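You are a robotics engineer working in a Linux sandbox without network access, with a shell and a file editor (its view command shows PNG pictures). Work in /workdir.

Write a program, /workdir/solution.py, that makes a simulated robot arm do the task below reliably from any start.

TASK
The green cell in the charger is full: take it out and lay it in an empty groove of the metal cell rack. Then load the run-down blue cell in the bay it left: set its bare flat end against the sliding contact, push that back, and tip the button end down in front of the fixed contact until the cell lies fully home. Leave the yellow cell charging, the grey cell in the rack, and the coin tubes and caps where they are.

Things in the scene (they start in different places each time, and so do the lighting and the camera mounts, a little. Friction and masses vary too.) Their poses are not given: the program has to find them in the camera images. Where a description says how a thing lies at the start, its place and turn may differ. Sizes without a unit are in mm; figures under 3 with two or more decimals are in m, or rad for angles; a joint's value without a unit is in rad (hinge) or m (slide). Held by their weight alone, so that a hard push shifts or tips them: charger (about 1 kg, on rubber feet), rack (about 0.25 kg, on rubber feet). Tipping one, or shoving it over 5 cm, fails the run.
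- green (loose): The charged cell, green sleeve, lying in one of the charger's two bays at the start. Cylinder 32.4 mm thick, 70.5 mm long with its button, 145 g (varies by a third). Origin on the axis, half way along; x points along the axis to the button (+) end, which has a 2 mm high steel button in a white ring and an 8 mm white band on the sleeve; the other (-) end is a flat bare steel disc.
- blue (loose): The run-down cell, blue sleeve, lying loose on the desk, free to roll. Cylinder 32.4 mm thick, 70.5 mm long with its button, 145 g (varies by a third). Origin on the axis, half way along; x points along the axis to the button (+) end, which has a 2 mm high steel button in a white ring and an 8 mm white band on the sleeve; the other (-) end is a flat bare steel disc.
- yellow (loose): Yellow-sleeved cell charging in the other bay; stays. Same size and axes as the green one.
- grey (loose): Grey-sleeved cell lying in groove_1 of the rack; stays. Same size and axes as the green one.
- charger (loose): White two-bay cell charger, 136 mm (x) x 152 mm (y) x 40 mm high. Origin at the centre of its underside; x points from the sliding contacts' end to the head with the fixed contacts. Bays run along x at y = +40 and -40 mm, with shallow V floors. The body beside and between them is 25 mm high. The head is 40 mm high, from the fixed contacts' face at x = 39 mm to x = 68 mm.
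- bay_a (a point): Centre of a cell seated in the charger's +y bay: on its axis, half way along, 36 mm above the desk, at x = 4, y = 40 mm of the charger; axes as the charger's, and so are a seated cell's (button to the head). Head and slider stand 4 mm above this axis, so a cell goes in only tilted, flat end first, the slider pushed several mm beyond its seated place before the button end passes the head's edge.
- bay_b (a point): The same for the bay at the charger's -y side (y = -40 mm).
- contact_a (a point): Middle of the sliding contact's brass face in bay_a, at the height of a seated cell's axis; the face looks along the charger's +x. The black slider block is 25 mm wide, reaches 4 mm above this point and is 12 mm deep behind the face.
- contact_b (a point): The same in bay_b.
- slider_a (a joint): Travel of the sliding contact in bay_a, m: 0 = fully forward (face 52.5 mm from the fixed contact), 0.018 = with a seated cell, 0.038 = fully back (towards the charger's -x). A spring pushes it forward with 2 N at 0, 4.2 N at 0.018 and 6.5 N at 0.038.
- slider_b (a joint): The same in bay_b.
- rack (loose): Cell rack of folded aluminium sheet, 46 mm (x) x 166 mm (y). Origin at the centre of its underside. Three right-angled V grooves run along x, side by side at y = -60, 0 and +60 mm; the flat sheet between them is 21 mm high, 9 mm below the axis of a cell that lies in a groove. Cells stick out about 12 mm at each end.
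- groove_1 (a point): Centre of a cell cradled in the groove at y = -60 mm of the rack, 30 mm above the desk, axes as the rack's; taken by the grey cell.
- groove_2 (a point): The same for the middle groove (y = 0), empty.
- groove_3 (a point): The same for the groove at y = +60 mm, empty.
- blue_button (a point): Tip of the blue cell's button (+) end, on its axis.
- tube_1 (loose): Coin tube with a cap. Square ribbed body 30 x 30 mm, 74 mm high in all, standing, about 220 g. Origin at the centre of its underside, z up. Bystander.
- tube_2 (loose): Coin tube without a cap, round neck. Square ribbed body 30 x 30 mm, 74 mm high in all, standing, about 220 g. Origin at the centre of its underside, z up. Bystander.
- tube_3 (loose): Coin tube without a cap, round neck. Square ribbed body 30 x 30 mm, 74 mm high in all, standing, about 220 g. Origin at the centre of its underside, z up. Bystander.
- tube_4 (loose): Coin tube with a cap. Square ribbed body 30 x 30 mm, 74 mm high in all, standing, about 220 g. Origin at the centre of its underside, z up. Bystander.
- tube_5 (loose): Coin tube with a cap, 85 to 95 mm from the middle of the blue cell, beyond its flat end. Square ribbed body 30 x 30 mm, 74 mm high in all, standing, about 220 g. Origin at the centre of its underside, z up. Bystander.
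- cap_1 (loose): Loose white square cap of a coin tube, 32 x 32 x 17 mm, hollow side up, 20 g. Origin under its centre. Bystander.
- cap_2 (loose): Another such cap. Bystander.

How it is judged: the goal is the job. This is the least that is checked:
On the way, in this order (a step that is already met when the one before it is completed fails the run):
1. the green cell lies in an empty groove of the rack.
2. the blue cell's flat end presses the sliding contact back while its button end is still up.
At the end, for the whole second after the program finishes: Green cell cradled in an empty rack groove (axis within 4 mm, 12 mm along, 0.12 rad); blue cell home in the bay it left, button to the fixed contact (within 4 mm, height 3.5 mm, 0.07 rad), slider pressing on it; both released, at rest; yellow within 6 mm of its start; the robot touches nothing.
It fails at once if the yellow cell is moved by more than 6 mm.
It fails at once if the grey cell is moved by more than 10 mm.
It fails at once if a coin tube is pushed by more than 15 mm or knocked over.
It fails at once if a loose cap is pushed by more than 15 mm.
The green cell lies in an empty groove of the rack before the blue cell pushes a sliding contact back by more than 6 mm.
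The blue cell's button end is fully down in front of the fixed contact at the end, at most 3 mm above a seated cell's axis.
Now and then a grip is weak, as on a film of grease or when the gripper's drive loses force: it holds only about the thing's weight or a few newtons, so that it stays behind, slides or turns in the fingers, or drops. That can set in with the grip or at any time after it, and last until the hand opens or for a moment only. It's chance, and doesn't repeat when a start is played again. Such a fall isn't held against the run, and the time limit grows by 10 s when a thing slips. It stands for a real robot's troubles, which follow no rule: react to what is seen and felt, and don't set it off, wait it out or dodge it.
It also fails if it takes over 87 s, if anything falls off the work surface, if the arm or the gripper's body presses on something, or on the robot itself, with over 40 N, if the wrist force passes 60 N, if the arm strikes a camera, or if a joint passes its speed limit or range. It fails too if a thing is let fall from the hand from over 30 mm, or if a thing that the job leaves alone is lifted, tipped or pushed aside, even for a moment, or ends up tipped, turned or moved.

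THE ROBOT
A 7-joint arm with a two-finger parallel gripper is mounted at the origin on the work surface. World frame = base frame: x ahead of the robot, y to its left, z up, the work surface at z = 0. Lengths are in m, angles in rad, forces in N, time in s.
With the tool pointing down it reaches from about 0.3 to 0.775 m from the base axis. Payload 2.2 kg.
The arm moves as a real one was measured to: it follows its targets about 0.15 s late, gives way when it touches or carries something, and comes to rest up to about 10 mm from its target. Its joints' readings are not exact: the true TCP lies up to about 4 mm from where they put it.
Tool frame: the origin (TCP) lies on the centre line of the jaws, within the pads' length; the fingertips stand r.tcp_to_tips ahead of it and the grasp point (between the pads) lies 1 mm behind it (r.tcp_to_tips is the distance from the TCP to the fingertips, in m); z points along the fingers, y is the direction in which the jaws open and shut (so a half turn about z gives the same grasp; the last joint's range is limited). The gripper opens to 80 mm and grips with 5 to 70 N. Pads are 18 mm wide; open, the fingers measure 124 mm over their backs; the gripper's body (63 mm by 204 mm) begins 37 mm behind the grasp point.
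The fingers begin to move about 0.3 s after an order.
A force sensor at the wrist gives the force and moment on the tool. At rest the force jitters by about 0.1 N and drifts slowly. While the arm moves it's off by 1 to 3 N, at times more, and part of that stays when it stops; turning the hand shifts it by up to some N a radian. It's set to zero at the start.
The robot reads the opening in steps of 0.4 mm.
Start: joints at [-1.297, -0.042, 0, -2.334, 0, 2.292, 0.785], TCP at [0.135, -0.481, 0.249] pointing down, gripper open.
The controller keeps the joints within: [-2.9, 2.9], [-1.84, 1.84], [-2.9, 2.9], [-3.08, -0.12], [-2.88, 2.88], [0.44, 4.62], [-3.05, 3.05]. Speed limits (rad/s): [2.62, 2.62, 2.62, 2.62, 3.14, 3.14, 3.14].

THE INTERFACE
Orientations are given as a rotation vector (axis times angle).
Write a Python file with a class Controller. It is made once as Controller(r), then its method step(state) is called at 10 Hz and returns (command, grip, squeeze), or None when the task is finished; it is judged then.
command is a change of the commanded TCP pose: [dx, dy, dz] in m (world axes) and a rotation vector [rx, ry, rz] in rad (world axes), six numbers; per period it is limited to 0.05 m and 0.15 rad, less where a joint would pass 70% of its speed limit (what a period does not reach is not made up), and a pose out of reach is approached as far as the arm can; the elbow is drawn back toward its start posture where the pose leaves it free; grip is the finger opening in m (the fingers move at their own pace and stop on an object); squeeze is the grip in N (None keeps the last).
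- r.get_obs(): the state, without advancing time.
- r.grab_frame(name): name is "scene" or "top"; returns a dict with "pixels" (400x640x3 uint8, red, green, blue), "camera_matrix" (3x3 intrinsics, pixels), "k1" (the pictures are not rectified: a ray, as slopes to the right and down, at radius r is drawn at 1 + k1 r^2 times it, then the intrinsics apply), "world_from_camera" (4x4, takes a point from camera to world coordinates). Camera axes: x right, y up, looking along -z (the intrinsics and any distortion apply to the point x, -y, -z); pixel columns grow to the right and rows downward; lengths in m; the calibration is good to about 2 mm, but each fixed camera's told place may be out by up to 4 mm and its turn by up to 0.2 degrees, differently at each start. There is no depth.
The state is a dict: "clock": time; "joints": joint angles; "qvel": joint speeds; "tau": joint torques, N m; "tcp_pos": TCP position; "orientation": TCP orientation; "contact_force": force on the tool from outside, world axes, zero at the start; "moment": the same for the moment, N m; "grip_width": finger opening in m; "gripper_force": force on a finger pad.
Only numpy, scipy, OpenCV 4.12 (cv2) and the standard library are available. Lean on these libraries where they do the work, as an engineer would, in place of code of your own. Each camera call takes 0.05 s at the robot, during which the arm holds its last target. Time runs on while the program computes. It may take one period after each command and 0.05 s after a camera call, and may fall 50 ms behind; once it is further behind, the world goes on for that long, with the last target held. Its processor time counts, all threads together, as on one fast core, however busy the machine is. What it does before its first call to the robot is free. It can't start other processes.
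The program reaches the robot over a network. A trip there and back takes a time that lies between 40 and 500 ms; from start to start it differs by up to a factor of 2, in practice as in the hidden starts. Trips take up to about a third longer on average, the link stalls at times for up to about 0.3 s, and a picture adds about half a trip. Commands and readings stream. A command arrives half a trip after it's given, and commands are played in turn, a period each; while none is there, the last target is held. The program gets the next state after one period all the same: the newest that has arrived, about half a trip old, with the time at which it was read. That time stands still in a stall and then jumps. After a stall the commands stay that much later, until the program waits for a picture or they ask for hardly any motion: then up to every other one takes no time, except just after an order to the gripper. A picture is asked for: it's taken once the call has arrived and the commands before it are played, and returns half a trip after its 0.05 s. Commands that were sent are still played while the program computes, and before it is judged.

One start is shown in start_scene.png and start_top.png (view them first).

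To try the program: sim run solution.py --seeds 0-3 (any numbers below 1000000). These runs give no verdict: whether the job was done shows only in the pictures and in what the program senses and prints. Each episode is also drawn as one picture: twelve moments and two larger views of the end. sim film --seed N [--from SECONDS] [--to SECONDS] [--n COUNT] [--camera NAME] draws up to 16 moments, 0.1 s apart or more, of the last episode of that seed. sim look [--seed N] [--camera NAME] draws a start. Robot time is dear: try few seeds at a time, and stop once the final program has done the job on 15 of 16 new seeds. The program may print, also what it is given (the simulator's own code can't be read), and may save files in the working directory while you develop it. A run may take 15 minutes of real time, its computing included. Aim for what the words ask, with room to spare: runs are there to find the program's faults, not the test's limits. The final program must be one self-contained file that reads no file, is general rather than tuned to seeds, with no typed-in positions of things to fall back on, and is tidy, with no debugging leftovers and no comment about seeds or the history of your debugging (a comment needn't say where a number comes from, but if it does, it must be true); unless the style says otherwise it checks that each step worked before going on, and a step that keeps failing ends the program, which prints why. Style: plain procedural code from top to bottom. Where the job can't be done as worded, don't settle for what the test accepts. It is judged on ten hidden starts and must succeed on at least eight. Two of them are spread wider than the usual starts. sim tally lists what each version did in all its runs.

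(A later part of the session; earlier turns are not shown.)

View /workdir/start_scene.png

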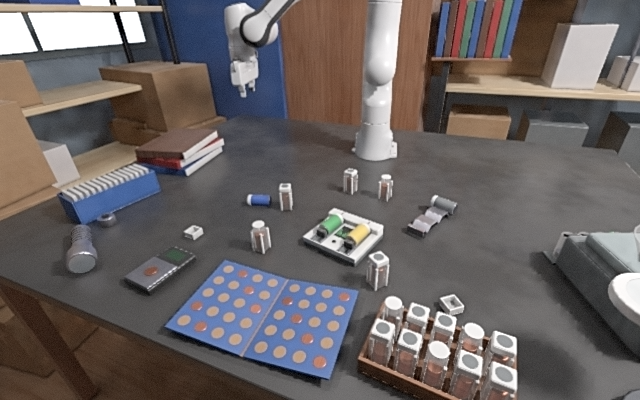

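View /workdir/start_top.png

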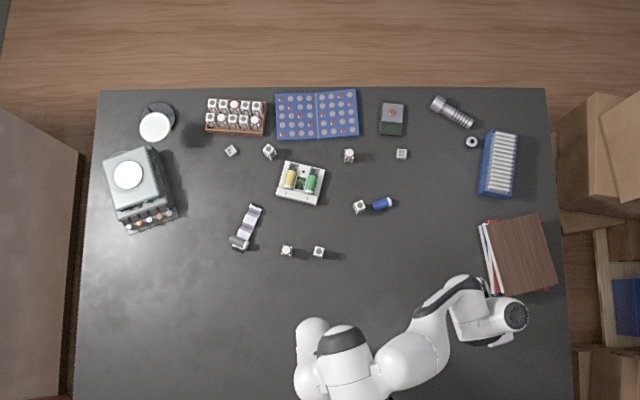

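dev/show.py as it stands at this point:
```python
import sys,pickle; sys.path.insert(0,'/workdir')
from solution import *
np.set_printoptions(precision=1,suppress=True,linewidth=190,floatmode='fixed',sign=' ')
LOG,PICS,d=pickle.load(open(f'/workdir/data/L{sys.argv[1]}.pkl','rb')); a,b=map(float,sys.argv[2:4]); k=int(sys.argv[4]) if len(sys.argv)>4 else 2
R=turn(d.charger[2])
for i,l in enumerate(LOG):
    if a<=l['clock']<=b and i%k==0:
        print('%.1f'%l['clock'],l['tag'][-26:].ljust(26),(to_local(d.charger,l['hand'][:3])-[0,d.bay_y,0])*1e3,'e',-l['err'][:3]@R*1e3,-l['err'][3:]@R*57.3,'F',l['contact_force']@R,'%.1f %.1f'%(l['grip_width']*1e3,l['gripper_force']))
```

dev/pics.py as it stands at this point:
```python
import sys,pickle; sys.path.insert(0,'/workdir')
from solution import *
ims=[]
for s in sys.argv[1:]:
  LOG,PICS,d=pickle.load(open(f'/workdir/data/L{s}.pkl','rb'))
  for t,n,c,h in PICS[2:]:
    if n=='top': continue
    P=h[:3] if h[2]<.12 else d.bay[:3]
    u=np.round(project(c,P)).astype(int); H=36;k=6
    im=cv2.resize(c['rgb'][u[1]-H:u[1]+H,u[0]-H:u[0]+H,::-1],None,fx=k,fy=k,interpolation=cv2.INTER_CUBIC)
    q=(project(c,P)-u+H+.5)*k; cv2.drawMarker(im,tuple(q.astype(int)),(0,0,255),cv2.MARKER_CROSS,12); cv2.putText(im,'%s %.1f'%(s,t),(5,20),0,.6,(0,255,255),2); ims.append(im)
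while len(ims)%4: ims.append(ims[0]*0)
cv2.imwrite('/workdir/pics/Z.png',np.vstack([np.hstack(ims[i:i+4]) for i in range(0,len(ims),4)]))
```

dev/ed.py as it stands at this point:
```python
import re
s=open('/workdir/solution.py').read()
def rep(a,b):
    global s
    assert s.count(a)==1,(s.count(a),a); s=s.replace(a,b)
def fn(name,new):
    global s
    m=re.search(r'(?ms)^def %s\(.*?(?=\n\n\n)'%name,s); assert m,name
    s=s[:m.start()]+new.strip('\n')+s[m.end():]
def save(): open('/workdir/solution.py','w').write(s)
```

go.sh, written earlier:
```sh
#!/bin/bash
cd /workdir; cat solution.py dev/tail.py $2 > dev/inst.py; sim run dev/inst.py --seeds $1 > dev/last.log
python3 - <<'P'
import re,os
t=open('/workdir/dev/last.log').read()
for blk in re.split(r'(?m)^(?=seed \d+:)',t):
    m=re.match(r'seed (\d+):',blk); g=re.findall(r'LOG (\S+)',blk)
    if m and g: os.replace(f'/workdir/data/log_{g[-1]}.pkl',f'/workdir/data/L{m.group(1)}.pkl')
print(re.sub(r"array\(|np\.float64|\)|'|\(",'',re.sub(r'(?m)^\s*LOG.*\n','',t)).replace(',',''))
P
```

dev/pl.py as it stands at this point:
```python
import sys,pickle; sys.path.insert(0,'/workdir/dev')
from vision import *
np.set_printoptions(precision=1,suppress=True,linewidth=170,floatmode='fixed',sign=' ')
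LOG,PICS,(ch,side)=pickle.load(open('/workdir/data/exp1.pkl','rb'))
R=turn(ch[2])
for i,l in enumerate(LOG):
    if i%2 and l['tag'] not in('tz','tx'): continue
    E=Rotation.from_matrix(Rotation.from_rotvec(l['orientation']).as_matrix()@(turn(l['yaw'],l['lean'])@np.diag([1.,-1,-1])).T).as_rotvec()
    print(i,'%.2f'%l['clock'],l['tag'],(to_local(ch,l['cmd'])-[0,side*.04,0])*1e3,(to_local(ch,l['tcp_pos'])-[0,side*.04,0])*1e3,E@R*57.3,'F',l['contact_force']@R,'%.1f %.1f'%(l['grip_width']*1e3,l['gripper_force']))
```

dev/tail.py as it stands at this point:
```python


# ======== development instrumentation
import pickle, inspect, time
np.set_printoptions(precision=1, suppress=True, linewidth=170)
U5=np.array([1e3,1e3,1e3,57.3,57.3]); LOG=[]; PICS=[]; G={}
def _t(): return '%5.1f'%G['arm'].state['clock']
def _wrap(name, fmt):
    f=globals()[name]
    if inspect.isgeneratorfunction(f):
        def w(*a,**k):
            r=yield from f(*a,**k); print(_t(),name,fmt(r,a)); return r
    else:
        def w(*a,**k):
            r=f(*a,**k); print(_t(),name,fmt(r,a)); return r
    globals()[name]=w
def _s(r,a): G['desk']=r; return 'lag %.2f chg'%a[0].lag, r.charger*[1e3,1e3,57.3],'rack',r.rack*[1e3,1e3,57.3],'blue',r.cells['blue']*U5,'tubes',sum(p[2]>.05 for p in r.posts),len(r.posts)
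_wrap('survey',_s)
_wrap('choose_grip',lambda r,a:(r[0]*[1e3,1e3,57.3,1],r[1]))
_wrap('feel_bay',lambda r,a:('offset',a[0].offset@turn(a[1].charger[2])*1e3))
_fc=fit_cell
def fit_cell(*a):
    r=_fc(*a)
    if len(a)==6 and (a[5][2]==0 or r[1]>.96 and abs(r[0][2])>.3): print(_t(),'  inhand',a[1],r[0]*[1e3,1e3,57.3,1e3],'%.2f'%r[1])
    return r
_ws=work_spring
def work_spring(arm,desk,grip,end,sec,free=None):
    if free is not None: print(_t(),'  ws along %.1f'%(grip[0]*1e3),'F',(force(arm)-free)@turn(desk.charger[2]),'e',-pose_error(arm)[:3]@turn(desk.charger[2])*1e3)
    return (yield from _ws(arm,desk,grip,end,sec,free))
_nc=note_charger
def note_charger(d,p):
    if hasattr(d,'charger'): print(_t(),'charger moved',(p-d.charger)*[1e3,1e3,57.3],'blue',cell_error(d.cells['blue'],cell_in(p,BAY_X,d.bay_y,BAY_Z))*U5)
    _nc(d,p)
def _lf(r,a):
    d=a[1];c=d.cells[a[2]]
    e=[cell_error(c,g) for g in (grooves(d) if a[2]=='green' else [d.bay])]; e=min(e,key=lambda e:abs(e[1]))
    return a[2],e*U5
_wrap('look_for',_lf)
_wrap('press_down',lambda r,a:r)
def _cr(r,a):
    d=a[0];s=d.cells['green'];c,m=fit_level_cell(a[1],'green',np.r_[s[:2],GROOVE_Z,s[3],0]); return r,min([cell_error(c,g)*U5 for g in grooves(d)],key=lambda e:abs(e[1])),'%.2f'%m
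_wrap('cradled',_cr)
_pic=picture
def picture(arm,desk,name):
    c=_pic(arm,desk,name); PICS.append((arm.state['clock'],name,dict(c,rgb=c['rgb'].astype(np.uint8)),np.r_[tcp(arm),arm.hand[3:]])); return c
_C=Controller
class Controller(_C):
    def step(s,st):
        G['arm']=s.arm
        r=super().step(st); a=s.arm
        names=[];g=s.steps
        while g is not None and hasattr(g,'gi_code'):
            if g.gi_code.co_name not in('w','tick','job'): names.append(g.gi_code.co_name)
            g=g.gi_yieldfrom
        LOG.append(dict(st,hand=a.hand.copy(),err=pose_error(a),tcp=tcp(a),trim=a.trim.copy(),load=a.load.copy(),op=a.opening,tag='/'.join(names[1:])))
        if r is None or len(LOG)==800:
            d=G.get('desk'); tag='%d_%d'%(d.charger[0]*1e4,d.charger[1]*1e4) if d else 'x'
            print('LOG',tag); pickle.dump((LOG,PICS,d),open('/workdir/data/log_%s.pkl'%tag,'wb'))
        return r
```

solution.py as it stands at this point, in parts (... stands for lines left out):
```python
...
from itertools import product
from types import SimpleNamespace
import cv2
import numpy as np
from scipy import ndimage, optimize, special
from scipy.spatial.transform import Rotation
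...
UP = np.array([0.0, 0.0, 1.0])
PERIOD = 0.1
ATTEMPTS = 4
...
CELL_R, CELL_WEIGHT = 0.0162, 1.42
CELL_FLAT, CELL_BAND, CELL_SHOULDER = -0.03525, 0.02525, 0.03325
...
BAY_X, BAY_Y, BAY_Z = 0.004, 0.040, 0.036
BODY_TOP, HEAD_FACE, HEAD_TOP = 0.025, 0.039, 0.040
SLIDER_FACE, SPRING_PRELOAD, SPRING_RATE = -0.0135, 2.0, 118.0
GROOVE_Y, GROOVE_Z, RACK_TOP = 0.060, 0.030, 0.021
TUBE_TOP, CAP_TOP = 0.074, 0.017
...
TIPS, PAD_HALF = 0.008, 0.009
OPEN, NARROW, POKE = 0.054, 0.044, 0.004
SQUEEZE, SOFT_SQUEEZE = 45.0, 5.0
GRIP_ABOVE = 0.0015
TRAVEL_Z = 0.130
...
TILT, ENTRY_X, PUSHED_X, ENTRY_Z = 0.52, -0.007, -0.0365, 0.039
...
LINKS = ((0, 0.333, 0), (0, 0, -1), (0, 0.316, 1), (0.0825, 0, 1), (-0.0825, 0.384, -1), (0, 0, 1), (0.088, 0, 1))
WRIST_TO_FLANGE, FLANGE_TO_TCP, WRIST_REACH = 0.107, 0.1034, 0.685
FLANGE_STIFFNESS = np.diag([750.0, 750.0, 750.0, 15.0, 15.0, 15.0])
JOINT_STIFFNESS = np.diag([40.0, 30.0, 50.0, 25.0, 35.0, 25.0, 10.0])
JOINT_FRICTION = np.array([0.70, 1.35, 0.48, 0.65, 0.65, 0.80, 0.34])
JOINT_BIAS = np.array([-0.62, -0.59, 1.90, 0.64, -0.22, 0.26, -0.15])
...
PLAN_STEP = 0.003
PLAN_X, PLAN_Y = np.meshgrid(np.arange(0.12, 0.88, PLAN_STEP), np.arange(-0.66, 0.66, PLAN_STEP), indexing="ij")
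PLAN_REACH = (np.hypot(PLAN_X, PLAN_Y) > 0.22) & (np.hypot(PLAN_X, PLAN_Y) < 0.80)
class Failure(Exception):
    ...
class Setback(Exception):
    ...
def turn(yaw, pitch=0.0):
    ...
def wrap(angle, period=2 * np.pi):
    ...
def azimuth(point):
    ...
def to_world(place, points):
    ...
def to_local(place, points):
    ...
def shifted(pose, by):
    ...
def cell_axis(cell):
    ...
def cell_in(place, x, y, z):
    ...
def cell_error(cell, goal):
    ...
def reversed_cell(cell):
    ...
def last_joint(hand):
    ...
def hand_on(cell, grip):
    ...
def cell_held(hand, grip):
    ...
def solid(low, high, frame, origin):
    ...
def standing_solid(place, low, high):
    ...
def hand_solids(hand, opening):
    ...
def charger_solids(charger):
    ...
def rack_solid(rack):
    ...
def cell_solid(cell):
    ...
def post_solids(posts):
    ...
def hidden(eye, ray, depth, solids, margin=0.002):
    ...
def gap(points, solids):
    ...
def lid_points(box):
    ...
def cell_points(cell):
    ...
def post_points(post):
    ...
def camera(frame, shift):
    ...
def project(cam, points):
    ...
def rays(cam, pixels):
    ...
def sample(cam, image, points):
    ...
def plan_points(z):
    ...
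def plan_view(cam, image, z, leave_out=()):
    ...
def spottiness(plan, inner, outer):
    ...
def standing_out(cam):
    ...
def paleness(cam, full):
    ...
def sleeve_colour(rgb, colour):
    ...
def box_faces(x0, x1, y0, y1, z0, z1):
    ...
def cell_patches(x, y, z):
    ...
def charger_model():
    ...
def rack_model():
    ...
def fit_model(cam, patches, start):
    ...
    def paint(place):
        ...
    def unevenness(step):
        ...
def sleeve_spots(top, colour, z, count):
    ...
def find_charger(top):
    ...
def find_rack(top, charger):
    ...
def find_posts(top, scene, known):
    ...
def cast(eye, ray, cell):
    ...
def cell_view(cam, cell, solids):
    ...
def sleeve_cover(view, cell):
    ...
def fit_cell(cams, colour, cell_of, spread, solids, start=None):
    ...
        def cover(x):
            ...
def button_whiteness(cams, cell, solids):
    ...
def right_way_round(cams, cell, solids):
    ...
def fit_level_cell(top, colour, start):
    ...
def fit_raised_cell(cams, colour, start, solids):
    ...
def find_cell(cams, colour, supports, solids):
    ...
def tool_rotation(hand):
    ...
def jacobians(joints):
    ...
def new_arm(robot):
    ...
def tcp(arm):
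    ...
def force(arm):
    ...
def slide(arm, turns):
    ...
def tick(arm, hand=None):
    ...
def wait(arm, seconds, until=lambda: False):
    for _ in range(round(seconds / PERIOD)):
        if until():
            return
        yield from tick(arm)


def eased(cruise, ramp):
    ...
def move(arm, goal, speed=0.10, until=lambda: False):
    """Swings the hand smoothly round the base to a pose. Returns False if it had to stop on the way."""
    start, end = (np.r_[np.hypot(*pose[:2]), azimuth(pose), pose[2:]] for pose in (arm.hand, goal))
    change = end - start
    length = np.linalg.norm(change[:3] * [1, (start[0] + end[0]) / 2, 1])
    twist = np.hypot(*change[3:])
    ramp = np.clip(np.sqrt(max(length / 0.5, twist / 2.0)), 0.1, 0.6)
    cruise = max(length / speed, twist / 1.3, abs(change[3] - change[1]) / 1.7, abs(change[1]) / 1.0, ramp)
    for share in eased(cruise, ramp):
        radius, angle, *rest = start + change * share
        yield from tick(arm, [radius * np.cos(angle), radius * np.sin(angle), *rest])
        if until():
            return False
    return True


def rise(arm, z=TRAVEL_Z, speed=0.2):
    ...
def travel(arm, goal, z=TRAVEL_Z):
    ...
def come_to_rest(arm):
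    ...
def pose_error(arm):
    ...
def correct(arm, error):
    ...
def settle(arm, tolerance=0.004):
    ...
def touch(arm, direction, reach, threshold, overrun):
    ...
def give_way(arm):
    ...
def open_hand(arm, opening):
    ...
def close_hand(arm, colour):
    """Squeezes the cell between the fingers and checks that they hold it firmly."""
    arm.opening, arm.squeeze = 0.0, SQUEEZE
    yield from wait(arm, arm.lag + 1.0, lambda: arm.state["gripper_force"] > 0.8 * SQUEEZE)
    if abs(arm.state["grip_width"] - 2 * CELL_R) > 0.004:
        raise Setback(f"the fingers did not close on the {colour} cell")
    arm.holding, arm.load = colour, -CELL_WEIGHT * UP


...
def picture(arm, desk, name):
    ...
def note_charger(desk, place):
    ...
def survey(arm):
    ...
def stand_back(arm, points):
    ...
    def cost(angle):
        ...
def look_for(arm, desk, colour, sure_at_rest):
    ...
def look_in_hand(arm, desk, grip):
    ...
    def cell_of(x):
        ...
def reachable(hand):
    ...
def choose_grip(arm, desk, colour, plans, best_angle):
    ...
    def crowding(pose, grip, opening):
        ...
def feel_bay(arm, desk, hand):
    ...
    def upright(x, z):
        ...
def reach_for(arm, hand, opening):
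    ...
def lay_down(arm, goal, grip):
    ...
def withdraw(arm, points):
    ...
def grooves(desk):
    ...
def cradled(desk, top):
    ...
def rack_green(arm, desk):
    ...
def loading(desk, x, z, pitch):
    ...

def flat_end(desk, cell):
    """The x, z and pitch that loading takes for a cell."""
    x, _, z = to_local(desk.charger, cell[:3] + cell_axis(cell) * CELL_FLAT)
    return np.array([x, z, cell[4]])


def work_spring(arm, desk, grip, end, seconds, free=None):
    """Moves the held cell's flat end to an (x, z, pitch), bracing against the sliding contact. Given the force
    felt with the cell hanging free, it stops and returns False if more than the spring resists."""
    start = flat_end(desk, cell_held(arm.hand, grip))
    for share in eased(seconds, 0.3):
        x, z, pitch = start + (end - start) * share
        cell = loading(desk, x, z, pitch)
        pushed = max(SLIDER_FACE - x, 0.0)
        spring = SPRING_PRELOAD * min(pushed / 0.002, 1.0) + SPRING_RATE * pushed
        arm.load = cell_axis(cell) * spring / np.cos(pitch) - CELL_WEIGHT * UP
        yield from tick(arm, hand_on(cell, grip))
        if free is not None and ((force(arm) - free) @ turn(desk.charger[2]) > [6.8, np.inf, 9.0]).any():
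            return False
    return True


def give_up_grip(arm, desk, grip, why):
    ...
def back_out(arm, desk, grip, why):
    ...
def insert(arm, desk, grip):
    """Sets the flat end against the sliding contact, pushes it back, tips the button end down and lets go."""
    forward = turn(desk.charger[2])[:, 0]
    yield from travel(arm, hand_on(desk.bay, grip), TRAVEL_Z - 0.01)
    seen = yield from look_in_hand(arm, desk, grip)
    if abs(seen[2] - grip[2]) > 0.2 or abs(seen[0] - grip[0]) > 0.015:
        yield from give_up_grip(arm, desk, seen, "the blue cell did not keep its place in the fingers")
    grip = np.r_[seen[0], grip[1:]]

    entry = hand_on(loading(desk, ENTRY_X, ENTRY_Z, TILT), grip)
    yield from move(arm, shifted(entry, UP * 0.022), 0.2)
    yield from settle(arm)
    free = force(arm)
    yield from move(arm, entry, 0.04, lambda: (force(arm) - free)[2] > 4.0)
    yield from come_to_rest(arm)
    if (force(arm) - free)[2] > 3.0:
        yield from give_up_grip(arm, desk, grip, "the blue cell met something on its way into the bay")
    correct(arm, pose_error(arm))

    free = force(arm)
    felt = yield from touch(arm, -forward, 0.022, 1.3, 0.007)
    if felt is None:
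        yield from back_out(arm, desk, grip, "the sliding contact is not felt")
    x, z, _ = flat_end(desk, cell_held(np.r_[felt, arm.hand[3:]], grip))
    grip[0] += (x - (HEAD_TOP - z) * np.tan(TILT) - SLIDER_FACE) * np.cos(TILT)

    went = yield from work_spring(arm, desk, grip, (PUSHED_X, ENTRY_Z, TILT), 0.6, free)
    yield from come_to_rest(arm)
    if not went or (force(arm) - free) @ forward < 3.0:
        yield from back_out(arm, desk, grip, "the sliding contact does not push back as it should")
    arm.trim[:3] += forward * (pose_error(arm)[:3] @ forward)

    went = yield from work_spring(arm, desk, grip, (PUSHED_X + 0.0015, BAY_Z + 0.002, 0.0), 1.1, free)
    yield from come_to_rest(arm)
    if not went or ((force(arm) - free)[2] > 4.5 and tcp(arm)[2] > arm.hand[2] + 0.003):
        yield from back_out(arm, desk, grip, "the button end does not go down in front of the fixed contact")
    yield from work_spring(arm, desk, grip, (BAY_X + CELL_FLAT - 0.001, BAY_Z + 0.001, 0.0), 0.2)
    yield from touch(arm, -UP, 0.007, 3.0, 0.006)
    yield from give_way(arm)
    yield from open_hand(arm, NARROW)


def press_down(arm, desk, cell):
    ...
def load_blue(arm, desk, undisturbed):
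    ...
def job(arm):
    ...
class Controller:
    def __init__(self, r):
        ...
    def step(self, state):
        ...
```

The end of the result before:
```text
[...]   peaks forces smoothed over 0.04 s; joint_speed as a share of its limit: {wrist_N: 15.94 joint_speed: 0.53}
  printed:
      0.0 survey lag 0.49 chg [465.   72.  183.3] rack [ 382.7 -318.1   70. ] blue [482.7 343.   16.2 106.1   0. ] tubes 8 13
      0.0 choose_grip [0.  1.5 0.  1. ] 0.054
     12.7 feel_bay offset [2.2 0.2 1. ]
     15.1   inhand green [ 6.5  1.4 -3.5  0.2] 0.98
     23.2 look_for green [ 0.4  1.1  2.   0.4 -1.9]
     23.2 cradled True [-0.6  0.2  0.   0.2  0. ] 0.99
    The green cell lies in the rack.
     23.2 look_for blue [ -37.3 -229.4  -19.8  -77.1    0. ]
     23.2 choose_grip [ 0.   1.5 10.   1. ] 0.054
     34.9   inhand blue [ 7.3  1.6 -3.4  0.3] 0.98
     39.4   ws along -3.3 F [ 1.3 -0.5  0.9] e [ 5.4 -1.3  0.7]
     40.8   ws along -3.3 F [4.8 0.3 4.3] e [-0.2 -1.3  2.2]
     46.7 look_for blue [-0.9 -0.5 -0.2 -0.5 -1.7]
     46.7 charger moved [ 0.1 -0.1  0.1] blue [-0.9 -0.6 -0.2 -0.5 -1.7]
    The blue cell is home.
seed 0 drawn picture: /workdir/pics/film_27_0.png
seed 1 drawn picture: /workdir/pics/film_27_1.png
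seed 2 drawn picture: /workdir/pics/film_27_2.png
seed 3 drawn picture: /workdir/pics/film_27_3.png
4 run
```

```bash
cd /workdir; python3 dev/show.py 1 37.5 47 2; python3 dev/show.py 3 40.5 44.5 2; python3 dev/show.py 2 11.5 17 2; python3 dev/pics.py 1 3
```

View /workdir/pics/Z.png

```text
37.5 insert/touch               [20.9 -0.0 62.3] e [ 6.6  0.9  0.9] [ 0.1  0.2 -0.1] F [-1.5 -2.1 -2.1] 31.8 45.0
37.7 insert/touch               [18.1 -0.0 62.3] e [ 6.6  0.5  0.7] [ 0.1  0.1  0.0] F [-1.8 -2.4 -2.3] 31.8 45.0
37.9 insert/touch               [ 15.3   0.0  62.3] e [ 6.4  0.4  0.7] [ 0.1  0.1  0.0] F [-1.0 -2.3 -1.7] 31.8 45.0
38.1 insert/touch               [ 12.5   0.0  62.3] e [ 6.4  0.4  0.7] [ 0.1  0.1 -0.0] F [-0.8 -2.2 -1.7] 31.8 45.0
38.3 insert/touch               [  9.7   0.0  62.3] e [ 6.5  0.3  0.7] [ 0.1  0.1 -0.1] F [-0.8 -2.0 -1.9] 31.8 45.0
38.5 insert/touch               [  8.6   0.0  62.3] e [ 4.8  0.3  0.7] [ 0.1  0.1 -0.1] F [-1.2 -1.9 -1.5] 31.8 45.0
38.7 rt/work_spring/work_spring [  6.0   0.0  61.5] e [ 7.0  0.3  1.8] [-0.0 -0.3 -0.1] F [ 1.2 -2.3 -1.2] 31.8 45.0
38.9 rt/work_spring/work_spring [  0.7   0.0  60.0] e [ 11.1   0.2   3.3] [-0.0 -0.3 -0.1] F [ 1.7 -2.2 -1.3] 31.8 45.0
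39.1 rt/work_spring/work_spring [-4.5  0.1 58.4] e [ 11.6   0.2   4.5] [ 0.1  0.0 -0.1] F [ 2.2 -2.3  0.6] 31.8 45.0
39.3 rt/work_spring/work_spring [-7.2  0.1 57.6] e [ 8.5  0.1  5.0] [ 0.2  0.2 -0.1] F [ 2.7 -3.1  1.5] 31.8 45.0
39.5 insert/come_to_rest/wait   [-7.2  0.1 57.6] e [ 3.6  0.1  4.1] [ 0.2  0.2 -0.0] F [ 3.2 -1.9  2.6] 31.8 45.0
39.7 insert/come_to_rest/wait   [-7.2  0.1 57.6] e [ 0.5  0.3  2.8] [ 0.2  0.1  0.0] F [ 3.3 -2.6  2.8] 31.8 45.0
39.9 insert/come_to_rest        [-7.2  0.1 57.6] e [ 0.1  0.4  2.5] [ 0.2  0.0  0.0] F [ 3.5 -2.6  2.6] 31.8 45.0
40.1 rt/work_spring/work_spring [-6.2  0.1 56.1] e [-0.9  0.4  4.1] [ 0.2 -2.7 -0.0] F [ 3.6 -2.5  2.7] 31.8 45.0
40.3 rt/work_spring/work_spring [-4.4  0.1 53.0] e [-2.7  0.4  7.2] [ 0.2 -8.1 -0.0] F [ 3.5 -2.6  2.4] 31.8 45.0
40.5 rt/work_spring/work_spring [-2.9  0.1 49.7] e [-5.3  0.9  8.7] [  0.4 -12.7   0.0] F [ 3.2 -2.9  2.6] 31.8 45.0
40.7 rt/work_spring/work_spring [-1.8  0.1 46.4] e [-6.3  1.9  7.5] [  0.4 -14.1   0.2] F [ 4.5 -3.7  3.6] 31.8 45.0
40.9 rt/work_spring/work_spring [-0.9  0.1 43.0] e [-4.7  1.9  8.3] [  0.1 -14.2   0.2] F [ 5.0 -4.3  5.9] 31.8 45.0
41.1 rt/work_spring/work_spring [-0.4  0.0 40.1] e [-3.2  1.5  8.2] [  0.0 -13.2   0.3] F [ 4.8 -3.4  6.1] 31.8 45.0
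41.3 insert/come_to_rest/wait   [-0.4  0.0 40.1] e [-2.1  1.0  4.8] [ 0.0 -7.6  0.4] F [ 5.3 -3.4  5.0] 31.8 45.0
41.5 insert/come_to_rest/wait   [-0.4  0.0 40.1] e [-1.1  0.5  1.5] [ 0.1 -2.1  0.4] F [ 5.2 -2.8  4.7] 31.8 45.0
41.7 insert/come_to_rest        [-0.4  0.0 40.1] e [-0.5  0.4  0.9] [ 0.2 -0.2  0.5] F [ 3.4 -2.4  0.1] 31.8 45.0
41.9 ut/work_spring/work_spring [-0.8  0.1 43.8] e [-0.1  0.4 -2.8] [ 0.2  5.7  0.5] F [ 4.0 -2.4  0.5] 31.8 45.0
42.1 ut/work_spring/work_spring [-2.6  0.1 50.9] e [  1.7   0.4 -10.0] [  0.2  17.2   0.5] F [ 3.7 -2.3  0.4] 31.8 45.0
42.3 ut/work_spring/work_spring [-5.1  0.1 56.5] e [  4.3   0.2 -14.2] [-0.2 24.4  0.5] F [ 2.9 -1.0  0.4] 31.8 45.0
42.5 ut/work_spring/work_spring [-4.1  0.1 57.8] e [ 4.8 -3.2 -5.9] [-0.9 16.8  0.4] F [ 1.8 -1.6 -0.9] 31.8 45.0
42.7 ut/work_spring/work_spring [  3.7   0.0  58.6] e [-4.5 -7.3  7.2] [-1.0  6.8  0.3] F [ 1.4 -1.8  1.6] 31.8 45.0
42.9 ut/work_spring/work_spring [ 13.0   0.0  59.6] e [-17.8  -4.8   3.3] [-0.5  1.7  0.3] F [ 2.1 -2.7  1.5] 31.8 45.0
43.1 ut/work_spring/work_spring [20.8 -0.0 60.4] e [-21.2  -0.7  -1.1] [-0.0  1.1  0.4] F [ 2.9 -3.4  0.9] 31.8 45.0
43.3 give_up_grip/lay_down/move [22.2 -0.0 60.6] e [-14.8   1.3  -3.4] [ 0.1 -0.5  0.2] F [ 1.6 -2.5 -0.3] 31.8 45.0
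43.5 give_up_grip/lay_down/move [21.7 -0.0 60.6] e [-3.9  1.4 -2.3] [ 0.0 -5.0  0.0] F [-0.3 -2.3 -1.9] 31.8 45.0
43.7 give_up_grip/lay_down/move [21.4 -0.0 60.6] e [-0.5  1.3 -1.0] [ 0.1 -6.9 -0.0] F [-1.4 -2.0 -1.5] 31.8 45.0
43.9 n/settle/come_to_rest/wait [21.4 -0.0 60.6] e [-1.5  2.6 -2.4] [ 0.6 -4.7  0.1] F [-1.3 -1.5 -1.7] 31.8 45.0
44.1 n/settle/come_to_rest/wait [21.4 -0.0 60.6] e [-1.2  3.4 -3.2] [ 0.6 -1.7  0.1] F [-0.9 -2.0 -1.7] 31.8 45.0
44.3 y_down/settle/come_to_rest [21.4 -0.0 60.6] e [-0.0  2.4 -1.4] [ 0.5 -0.6  0.1] F [-1.0 -2.1 -1.9] 31.8 45.0
44.5 ive_up_grip/lay_down/touch [21.4 -0.0 58.8] e [-0.2  1.4  0.9] [ 0.5 -0.4  0.2] F [-1.2 -2.2 -1.6] 31.8 45.0
44.7 ive_up_grip/lay_down/touch [21.4 -0.0 55.2] e [-0.2  1.3  4.3] [ 0.5 -0.4  0.2] F [-1.1 -2.0 -2.0] 31.8 45.0
44.9 ive_up_grip/lay_down/touch [21.4 -0.0 51.7] e [-0.4  1.1  7.7] [ 0.5 -0.3  0.1] F [-1.1 -1.9 -2.3] 31.8 45.0
45.1 ive_up_grip/lay_down/touch [21.4 -0.0 48.1] e [-0.2  0.5 10.0] [ 0.3 -0.2 -0.0] F [-1.1 -2.3 -1.6] 31.8 45.0
45.3 ive_up_grip/lay_down/touch [21.4 -0.0 44.5] e [  0.1   0.4  10.0] [ 0.2 -0.1 -0.0] F [-1.5 -1.9 -0.8] 31.8 45.0
45.5 ip/lay_down/open_hand/wait [21.4 -0.0 54.0] e [-0.4  0.4 -0.2] [ 0.3 -0.0 -0.0] F [-1.4 -2.0  1.7] 31.8 45.0
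45.7 ip/lay_down/open_hand/wait [21.4 -0.0 54.0] e [-0.8  0.4 -0.7] [ 0.3  0.1 -0.0] F [-1.9 -2.0  4.7] 31.8 45.0
45.9 ip/lay_down/open_hand/wait [21.4 -0.0 54.0] e [-0.9  0.5  0.5] [ 0.3  0.1 -0.0] F [-1.3 -1.8 -1.7] 31.8 45.0
46.1 ip/lay_down/open_hand/wait [21.4 -0.0 54.0] e [-0.5  0.4  0.3] [ 0.3  0.1 -0.0] F [-1.3 -1.8 -0.1] 35.5 0.0
46.3 tand_back/travel/rise/move [21.4 -0.0 68.2] e [ -0.4   0.4 -13.9] [ 0.3  0.1 -0.0] F [-0.5 -1.9 -0.0] 43.8 0.0
46.5 tand_back/travel/rise/move [ 21.4  -0.0 101.5] e [ -0.4   0.4 -47.2] [ 0.3  0.1 -0.0] F [-0.9 -2.0 -0.0] 43.8 0.0
46.7 tand_back/travel/rise/move [ 21.4  -0.0 125.2] e [ -1.0   0.7 -66.6] [ 0.3  0.1 -0.1] F [-1.3 -1.4 -1.7] 43.8 0.0
46.9 raw/stand_back/travel/move [  27.3    0.8  130.7] e [ -9.3   1.1 -42.3] [ 0.4  0.2  0.1] F [-0.5 -3.3  0.0] 43.8 0.0
40.7 insert/come_to_rest        [-9.5 -0.1 56.2] e [-0.2 -1.3  2.2] [-0.4  0.1 -0.2] F [ 5.4  0.1  3.1] 31.8 45.0
40.9 rt/work_spring/work_spring [-8.6 -0.1 54.8] e [-1.2 -1.3  3.6] [-0.4 -2.6 -0.2] F [ 5.2  0.1  2.9] 31.8 45.0
41.1 rt/work_spring/work_spring [-7.0 -0.1 51.9] e [-2.8 -1.3  6.4] [-0.4 -8.0 -0.2] F [ 5.2  0.0  2.9] 31.8 45.0
41.3 rt/work_spring/work_spring [-5.6 -0.1 48.9] e [-4.9 -1.0  5.7] [ -0.5 -11.4  -0.2] F [ 4.7  0.6  4.2] 31.8 45.0
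41.5 rt/work_spring/work_spring [-4.5 -0.1 45.8] e [-4.4 -1.2  3.6] [ -0.7 -12.1  -0.1] F [ 6.2  1.2  2.9] 31.8 45.0
41.7 rt/work_spring/work_spring [-3.6 -0.1 42.7] e [-3.2 -1.0  4.2] [ -0.6 -12.0  -0.0] F [ 6.8  0.9  1.5] 31.8 45.0
41.9 rt/work_spring/work_spring [-3.1 -0.1 40.0] e [-2.0 -0.6  4.4] [ -0.5 -11.5  -0.0] F [ 5.9  1.4  1.8] 31.8 45.0
42.1 insert/come_to_rest/wait   [-3.1 -0.1 39.5] e [-0.6 -0.2  2.2] [-0.4 -6.7 -0.0] F [ 4.6 -0.0 -1.1] 31.8 45.0
42.3 insert/come_to_rest/wait   [-3.1 -0.1 39.5] e [ 2.8 -0.1  1.2] [-0.3 -2.2 -0.0] F [ 4.0  0.0 -2.6] 31.8 45.0
42.5 insert/come_to_rest/wait   [-3.1 -0.1 39.5] e [ 2.9 -0.5  2.2] [-0.4 -0.6 -0.0] F [ 5.0  0.3 -2.3] 31.8 45.0
42.7 rt/work_spring/work_spring [-2.6 -0.1 39.3] e [ 2.4 -0.5  2.4] [-0.4 -0.5 -0.0] F [ 4.7 -0.1 -2.5] 31.8 45.0
42.9 rt/work_spring/work_spring [-0.8 -0.1 38.7] e [ 0.6 -0.5  3.1] [-0.4 -0.5 -0.0] F [ 4.6  0.0 -2.5] 31.8 45.0
43.1 insert/touch               [-0.3 -0.1 37.3] e [ 0.1 -0.5  4.4] [-0.4 -0.5 -0.0] F [ 4.1 -0.2 -2.6] 31.8 45.0
43.3 insert/touch               [-0.3 -0.1 34.9] e [ 0.3 -0.5  6.9] [-0.5 -0.4 -0.0] F [ 2.6 -0.0 -2.1] 31.8 45.0
43.5 insert/touch               [-0.3 -0.1 32.4] e [ 0.3 -0.5  8.5] [-0.5 -0.2  0.0] F [ 3.6  0.1 -0.1] 31.8 45.0
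43.7 insert/give_way            [-0.3 -0.1 38.2] e [ 0.1 -0.3  0.0] [-0.5 -0.0  0.0] F [ 6.3  2.0  4.2] 31.8 45.0
43.9 insert/open_hand/wait      [-0.3 -0.1 38.2] e [ 0.1 -0.3 -0.0] [-0.5 -0.1  0.0] F [ 6.6  2.1  5.8] 31.8 45.0
44.1 insert/open_hand/wait      [-0.3 -0.1 38.2] e [ 0.2 -0.3  0.2] [-0.5 -0.1  0.0] F [ 4.5  0.8 -1.3] 31.8 45.0
44.3 insert/open_hand/wait      [-0.3 -0.1 38.2] e [ 0.4 -0.3  0.1] [-0.5 -0.2  0.0] F [ 0.3 -0.1 -0.1] 33.3 0.0
44.5 tand_back/travel/rise/move [-0.3 -0.1 49.3] e [  0.8  -0.2 -11.1] [-0.5 -0.3 -0.0] F [ 0.5  0.1 -0.1] 43.5 0.0
11.7 feel_bay                   [  3.8   0.3  37.5] e [-0.6  3.4 -0.4] [-0.1 -0.0  0.2] F [ 0.2 -0.1  0.2] 50.7 0.0
11.8 feel_bay                   [  3.8   0.3  37.5] e [-0.5  2.9 -0.3] [-0.1 -0.0  0.3] F [-0.0 -0.4  0.2] 46.9 0.0
12.1 feel_bay                   [  3.8   0.3  37.5] e [-0.6  3.1 -0.4] [-0.0 -0.0  0.2] F [-0.1 -0.3  0.1] 42.7 0.0
12.3 feel_bay                   [  3.8   0.3  37.5] e [-0.5  3.1 -0.4] [-0.0 -0.0  0.3] F [-0.0 -0.1  0.2] 38.6 0.0
12.4 feel_bay                   [  3.8   0.3  37.5] e [-0.6  3.5 -0.4] [ 0.0 -0.0  0.2] F [-0.0  0.2  0.2] 34.8 0.1
12.7 feel_bay                   [  3.8   0.3  37.5] e [-0.8  4.7 -0.4] [ 0.1 -0.1  0.1] F [ 0.1  1.0  0.3] 32.1 5.0
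12.9 close_hand/wait            [  3.8   0.3  37.5] e [-0.8 -0.2 -0.4] [ 0.1 -0.0  0.1] F [-0.0  0.9  0.1] 32.1 5.0
13.1 close_hand/wait            [  3.8   0.3  37.5] e [-0.8 -0.1 -0.4] [ 0.1 -0.1  0.1] F [ 0.6 -1.8  0.4] 31.8 30.0
13.2 close_hand/wait            [  3.8   0.3  37.5] e [-0.8 -0.0 -0.4] [-0.1 -0.1  0.3] F [ 0.5 -2.5  0.6] 31.8 30.0
13.5 close_hand/wait            [  3.8   0.3  37.5] e [-0.8 -0.0 -0.4] [-0.1 -0.1  0.3] F [ 0.1 -2.3  0.2] 31.8 30.0
13.7 close_hand/wait            [  3.8   0.3  37.5] e [-0.8 -0.0 -0.4] [-0.1 -0.1  0.3] F [ 0.2 -2.5  0.4] 31.8 30.0
13.9 close_hand/wait            [  3.8   0.3  37.5] e [-0.8 -0.0 -0.4] [-0.1 -0.1  0.3] F [ 0.1 -2.3  0.2] 31.8 30.0
14.1 close_hand/wait            [  3.8   0.3  37.5] e [-0.8 -0.0 -0.4] [-0.1 -0.1  0.3] F [ 0.1 -2.2  0.4] 31.8 30.0
14.2 rise/move                  [  3.8   0.3  39.0] e [-0.8 -0.0 -2.0] [-0.1 -0.1  0.3] F [ 0.0 -2.6  0.4] 31.8 30.0
14.4 rise/move                  [  3.8   0.3  46.8] e [-0.8 -0.0 -9.7] [-0.1 -0.1  0.3] F [-0.0 -2.7  0.2] 31.8 30.0
14.7 rise/move                  [  3.8   0.3  60.6] e [ -0.9   0.1 -23.1] [-0.2 -0.1  0.3] F [ 0.2 -2.5 -3.0] 31.8 30.0
14.9 rise/move                  [  3.8   0.3  76.0] e [ -1.6   0.2 -32.3] [-0.2 -0.1  0.3] F [ 0.9 -1.2 -1.2] 31.8 30.0
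15.1 withdraw/open_hand/wait    [  3.8   0.3  76.0] e [-5.5  1.0 -8.2] [-0.3  0.4  0.2] F [ 0.1  0.5  1.4] 4.2 0.0
15.2 withdraw/open_hand/wait    [  3.8   0.3  76.0] e [-2.0  1.9  1.5] [-0.2  0.0  0.1] F [ 0.9 -0.6  0.2] 0.4 0.0
15.5 withdraw/open_hand/wait    [  3.8   0.3  76.0] e [ 0.5  2.5  1.2] [-0.2 -0.2  0.2] F [ 0.3 -0.4 -0.2] 3.8 0.0
15.7 withdraw/open_hand/wait    [  3.8   0.3  76.0] e [ 0.8  2.5  1.1] [-0.2 -0.2  0.2] F [ 0.2 -0.5  0.1] 22.7 0.0
15.8 tand_back/travel/rise/move [  3.8   0.3  79.4] e [ 0.7  2.5 -2.3] [-0.2 -0.2  0.2] F [ 0.3 -0.3  0.3] 41.2 0.0
16.1 tand_back/travel/rise/move [  3.8   0.3  96.3] e [  0.7   2.5 -19.2] [-0.2 -0.2  0.2] F [ 0.2 -0.6  0.3] 43.8 0.0
16.3 tand_back/travel/rise/move [   3.8    0.3  119.9] e [  0.0   2.4 -40.8] [-0.2 -0.1  0.2] F [ 0.1 -0.5 -1.0] 43.8 0.0
16.4 tand_back/travel/rise/move [   3.8    0.3  130.0] e [ -2.0   2.1 -35.3] [-0.2  0.1  0.1] F [ 0.3 -0.1 -1.4] 43.8 0.0
16.6 raw/stand_back/travel/move [ 17.8 -12.7 132.5] e [-17.1  15.2 -10.9] [-0.2  0.2 -1.7] F [-0.3 -0.2  0.8] 43.8 0.0
16.8 raw/stand_back/travel/move [ 51.9 -40.2 138.3] e [-50.1  43.0  -6.5] [-0.2  0.1 -5.8] F [ 0.1  0.0  0.6] 43.8 0.0
```

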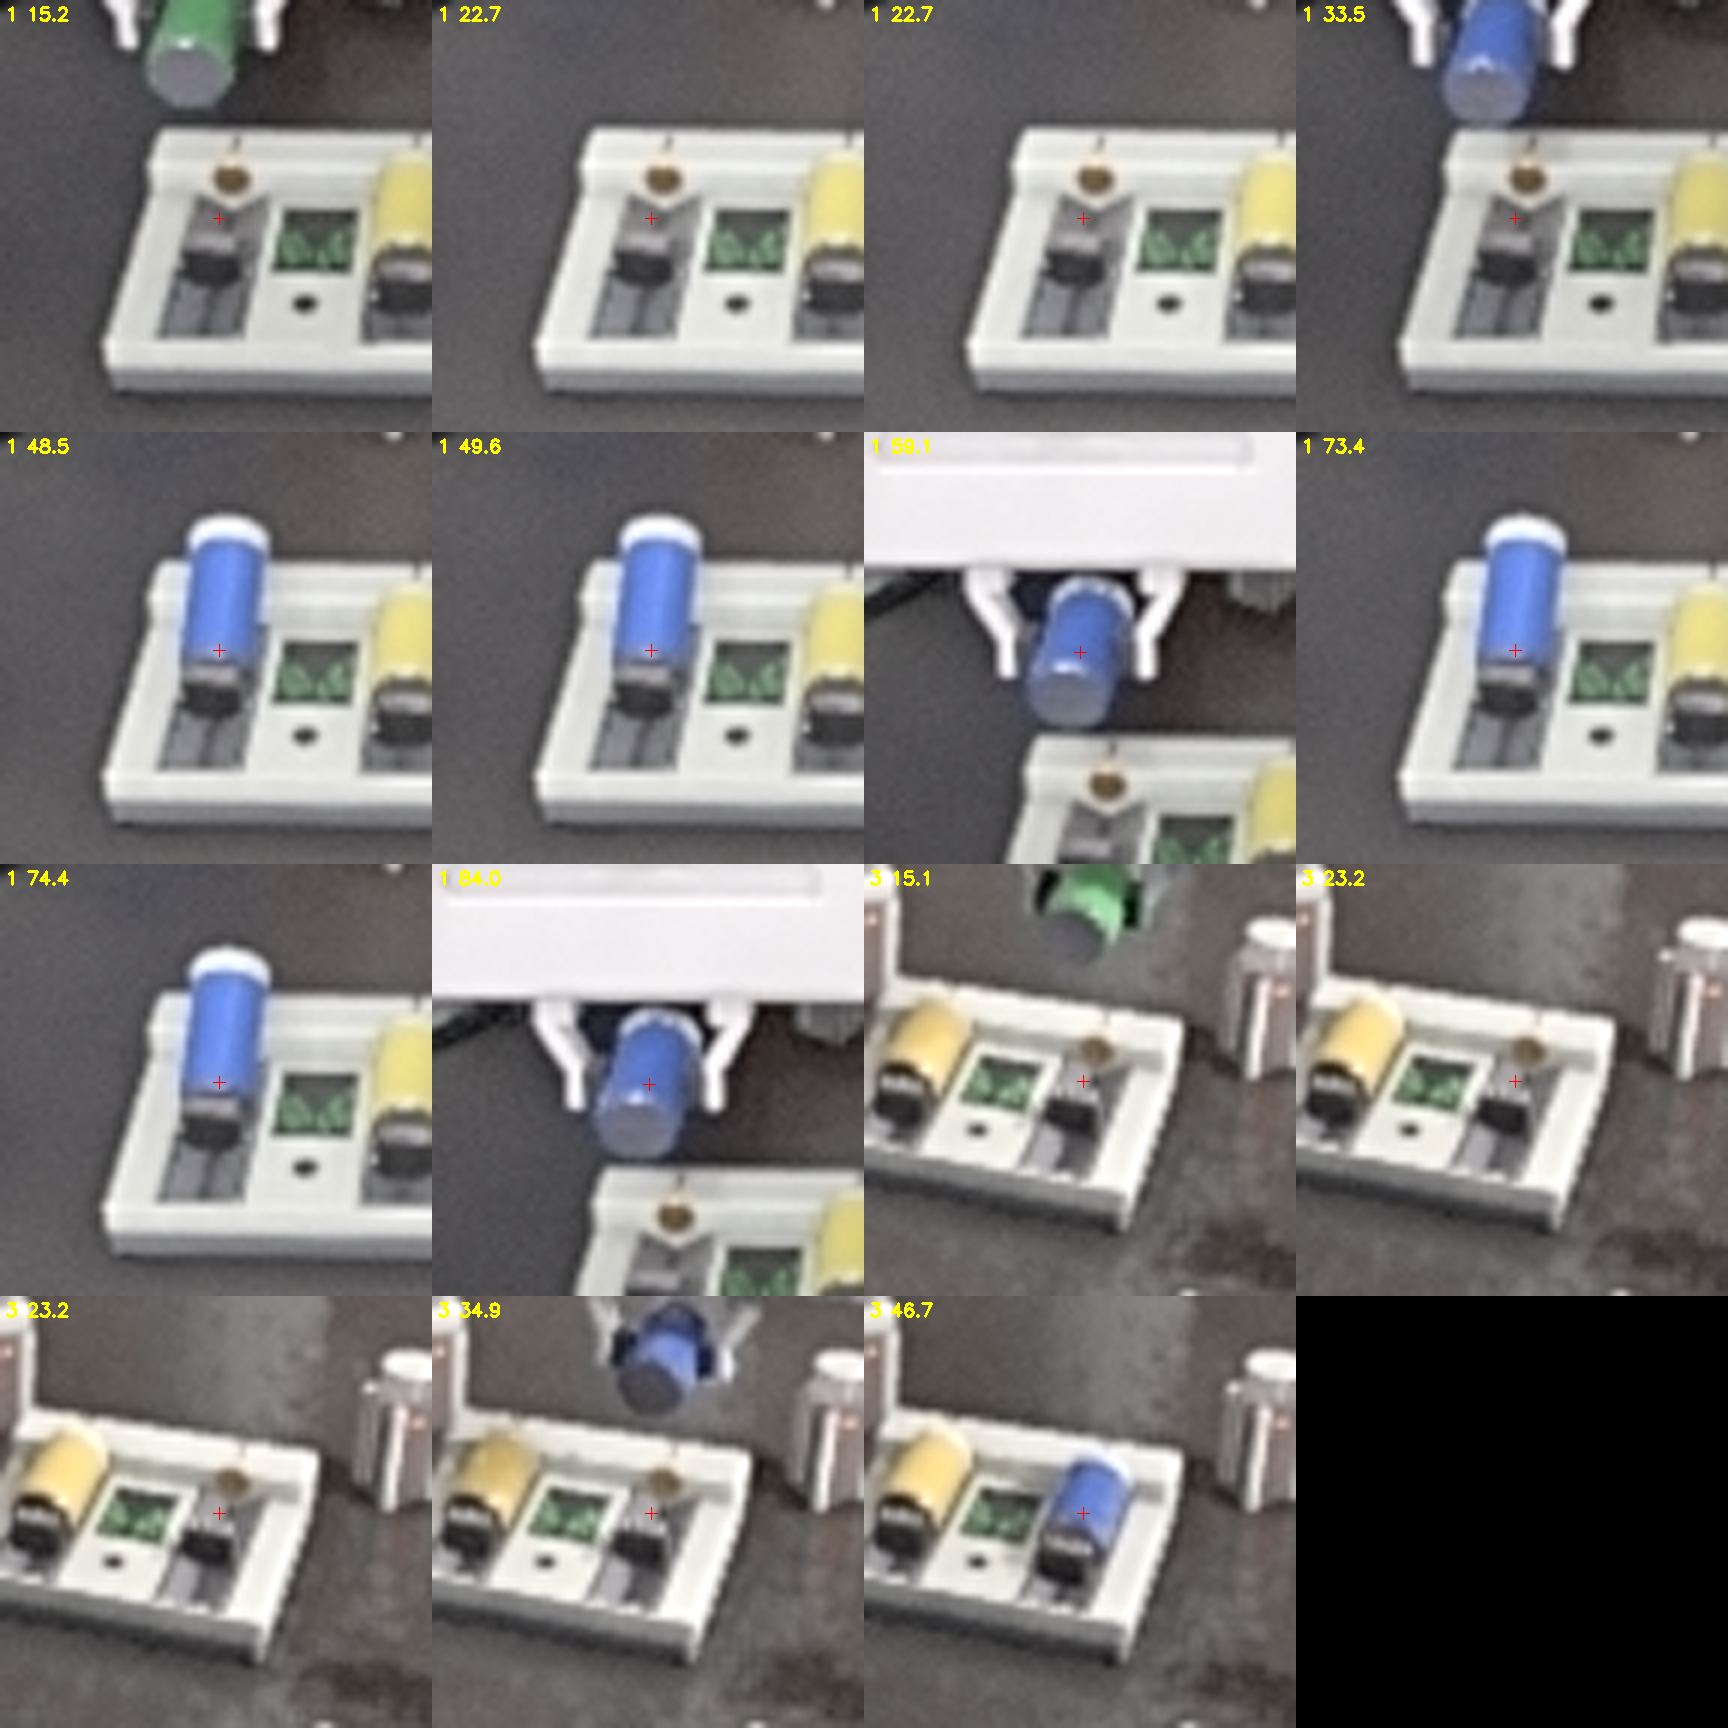

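```bash
cd /workdir; python3 - <<'E'
import sys; sys.path.insert(0,'/workdir/dev')
from ed import *
rep('''def work_spring(arm, desk, grip, end, seconds, free=None):
    """Moves the held cell's flat end to an (x, z, pitch), bracing against the sliding contact. Given the force
    felt with the cell hanging free, it stops and returns False if more than the spring resists."""''','''def work_spring(arm, desk, grip, end, seconds, until=lambda: False):
    """Moves the held cell's flat end to an (x, z, pitch), bracing against the sliding contact.
    Returns False if it had to stop on the way."""''')
rep('''        if free is not None and ((force(arm) - free) @ turn(desk.charger[2]) > [6.8, np.inf, 9.0]).any():''','''        if until():''')
rep("(PUSHED_X, ENTRY_Z, TILT), 0.6, free)","(PUSHED_X, ENTRY_Z, TILT), 0.6,\n                                  lambda: (force(arm) - free) @ forward > 7.0)")
rep("BAY_Z + 0.002, 0.0), 1.1, free)","BAY_Z + 0.002, 0.0), 1.1,\n                                  lambda: (force(arm) - free)[2] > 13.0)")
rep("> 4.5 and tcp(arm)[2] > arm.hand[2] + 0.003)","> 5.0 and tcp(arm)[2] > arm.hand[2] + 0.005)")
rep('''"""Squeezes the cell between the fingers and checks that they hold it firmly."""''','''"""Closes the fingers and checks that they have stopped on a cell."""''')
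rep("> 0.8 * SQUEEZE)","> 0.5 * SQUEEZE)")
save()
t=open('/workdir/dev/tail.py').read()
t=t.replace("""    if free is not None: print(_t(),'  ws along %.1f'%(grip[0]*1e3),'F',(force(arm)-free)@turn(desk.charger[2]),'e',-pose_error(arm)[:3]@turn(desk.charger[2])*1e3)
    return (yield from _ws(arm,desk,grip,end,sec,free))""","""    if free is not None and end[2]==0: print(_t(),'  ws along %.1f'%(grip[0]*1e3),'e',-pose_error(arm)[:3]@turn(desk.charger[2])*1e3); G.setdefault('along',[]).append(grip[0])
    return (yield from _ws(arm,desk,grip,end,sec,free or (lambda:False)))""")
t=t.replace("_pic=picture","""_lh=look_in_hand
def look_in_hand(arm,desk,grip):
    r=yield from _lh(arm,desk,grip); G.setdefault('held',[]).append((len(PICS)-1,arm.holding,grip.copy())); return r
_pic=picture""").replace("print('LOG',tag);","d.G={k:v for k,v in G.items() if k in('held','along')}; print('LOG',tag);")
open('/workdir/dev/tail.py','w').write(t)
E
dev/go.sh 1,7,10,15
```

```text
seed 1: ran 47.7 s 0.82 s of it while the program computed
  peaks forces smoothed over 0.04 s; joint_speed as a share of its limit: {wrist_N: 11.6 joint_speed: 0.49}
  printed:
      0.0 survey lag 0.50 chg [ 629.3  -20.  -159.7] rack [ 485.5 -321.3  255.1] blue [505.6 223.4  16.2 218.2  -0. ] tubes 8 13
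      0.0 choose_grip [0.  1.5 0.  1. ] 0.054
     12.7 feel_bay offset [3.1 7.6 2. ]
     15.1   inhand green [ 1.9  1.8  0.5 -0.1] 0.98
     22.9 look_for green [-2.8  0.8 -1.  -1.7 -0.3]
     22.9 cradled True [-1.3  1.5  0.  -2.   0. ] 0.98
    The green cell lies in the rack.
     22.9 look_for blue [  27.1 -311.4  -19.8   18.    -0. ]
     22.9 choose_grip [ 0.   1.5 15.   1. ] 0.054
     33.7   inhand blue [ 8.2  0.5  2.5 -0.9] 0.96
     39.5   ws along 0.0 e [0.5 0.3 0.7]
     45.6 look_for blue [-1.6  0.9 -1.3  0.7 -0.1]
     45.6 charger moved [-0.1 -0.   0. ] blue [-1.7  0.8 -1.3  0.7 -0.1]
    The blue cell is home.
seed 7: ran 48.98 s 1.15 s of it while the program computed
  peaks forces smoothed over 0.04 s; joint_speed as a share of its limit: {wrist_N: 12.99 joint_speed: 0.3}
  printed:
      0.0 survey lag 0.49 chg [553.3 -39.6 167.5] rack [416.3 266.1  44.3] blue [ 574.9 -281.9   16.2  160.9   -0. ] tubes 8 13
      0.0 choose_grip [0.  1.5 0.  1. ] 0.054
     12.6 feel_bay offset [-1.3 -0.1  1.5]
     15.2   inhand green [-2.9 -0.2  1.1 -0.4] 0.98
     15.2   inhand green [  8.7  -4.1 -47.6  -0.1] 0.98
     22.8 look_for green [ 0.8  0.1  2.6 -2.2 -0.4]
     22.8 cradled True [-0.5 -0.8  0.  -0.8  0. ] 0.99
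    The green cell lies in the rack.
     22.8 look_for blue [-77.5 272.  -19.8  -6.6  -0. ]
     22.8 choose_grip [ 0.   1.5 10.   1. ] 0.054
     34.7   inhand blue [-4.7 -0.1  1.3 -0.3] 0.97
     34.7   inhand blue [  6.3  -6.2 -48.9   0.1] 0.97
     40.6   ws along -2.7 e [ 0.  -1.1  2.2]
     46.9 look_for blue [-1.4 -1.6  1.6 -0.4 -2.8]
     46.9 charger moved [ 0.8 -0.1 -0.4] blue [-0.3 -1.6  1.6 -0.  -2.8]
    The blue cell is home.
seed 10: ran 49.88 s 1.23 s of it while the program computed
  peaks forces smoothed over 0.04 s; joint_speed as a share of its limit: {wrist_N: 10.6 joint_speed: 0.37}
  printed:
      0.0 survey lag 0.52 chg [602.   99.4 163.2] rack [433.4 331.5 229.4] blue [ 481.1 -371.6   16.2   92.3   -0. ] tubes 7 13
      0.0 choose_grip [ 0.   1.5 15.   1. ] 0.054
     13.5 feel_bay offset [0.5 3.  2.2]
     16.0   inhand green [-3.8 -0.9  0.2 -1. ] 0.98
     16.0   inhand green [ 12.2  -5.3 -54.7   0.4] 0.97
     24.0 look_for green [-0.8 -0.7  2.2 -5.3 -2.6]
     24.0 cradled True [-0.4  0.3  0.   1.   0. ] 0.98
    The green cell lies in the rack.
     24.0 look_for blue [-24.7 525.8 -19.8 -70.8  -0. ]
     24.0 choose_grip [ 0.   1.5 20.   1. ] 0.054
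     35.8   inhand blue [ 7.  -0.3 -0.3 -0.5] 0.95
     41.5   ws along 0.9 e [-0.3  1.2  0.3]
     47.6 look_for blue [-1.3 -0.7  1.2  1.8 -2.2]
     47.6 charger moved [-0.  -0.   0.2] blue [-1.5 -0.7  1.2  1.6 -2.2]
    The blue cell is home.
seed 15: ran 46.58 s 1.19 s of it while the program computed
  peaks forces smoothed over 0.04 s; joint_speed as a share of its limit: {wrist_N: 13.56 joint_speed: 0.69}
  printed:
      0.0 survey lag 0.48 chg [502.9 -36.3 158.8] rack [ 434.5 -262.1   13.5] blue [481.4 309.   16.2 173.5  -0. ] tubes 7 13
      0.0 choose_grip [0.  1.5 0.  1. ] 0.054
     13.1 feel_bay offset [0.6 4.7 1.4]
     15.7   inhand green [-2.4 -2.7  4.1 -0.9] 0.99
     15.7   inhand green [ 10.5  -2.6 -47.1  -0.3] 0.97
     23.1 look_for green [-0.2 -1.3 -0.7 -0.2 -1.1]
     23.1 cradled True [-0.7 -0.7  0.  -1.7  0. ] 0.99
    The green cell lies in the rack.
     23.1 look_for blue [ 140.6 -274.2  -19.8   14.7   -0. ]
     23.1 choose_grip [ 0.   1.5 10.   1. ] 0.054
     33.2   inhand blue [ 2.5 -0.2  0.5 -0.3] 0.99
     38.6   ws along 2.5 e [ 0.2 -1.2  0.3]
     44.5 look_for blue [-0.5 -0.3  2.5  0.3 -1.7]
     44.5 charger moved [-0.7  0.2  0.2] blue [-1.4 -0.5  2.5  0.1 -1.7]
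    The blue cell is home.
seed 1 drawn picture: /workdir/pics/film_31_1.png
seed 7 drawn picture: /workdir/pics/film_31_7.png
seed 10 drawn picture: /workdir/pics/film_31_10.png
seed 15 drawn picture: /workdir/pics/film_31_15.png
4 run
```

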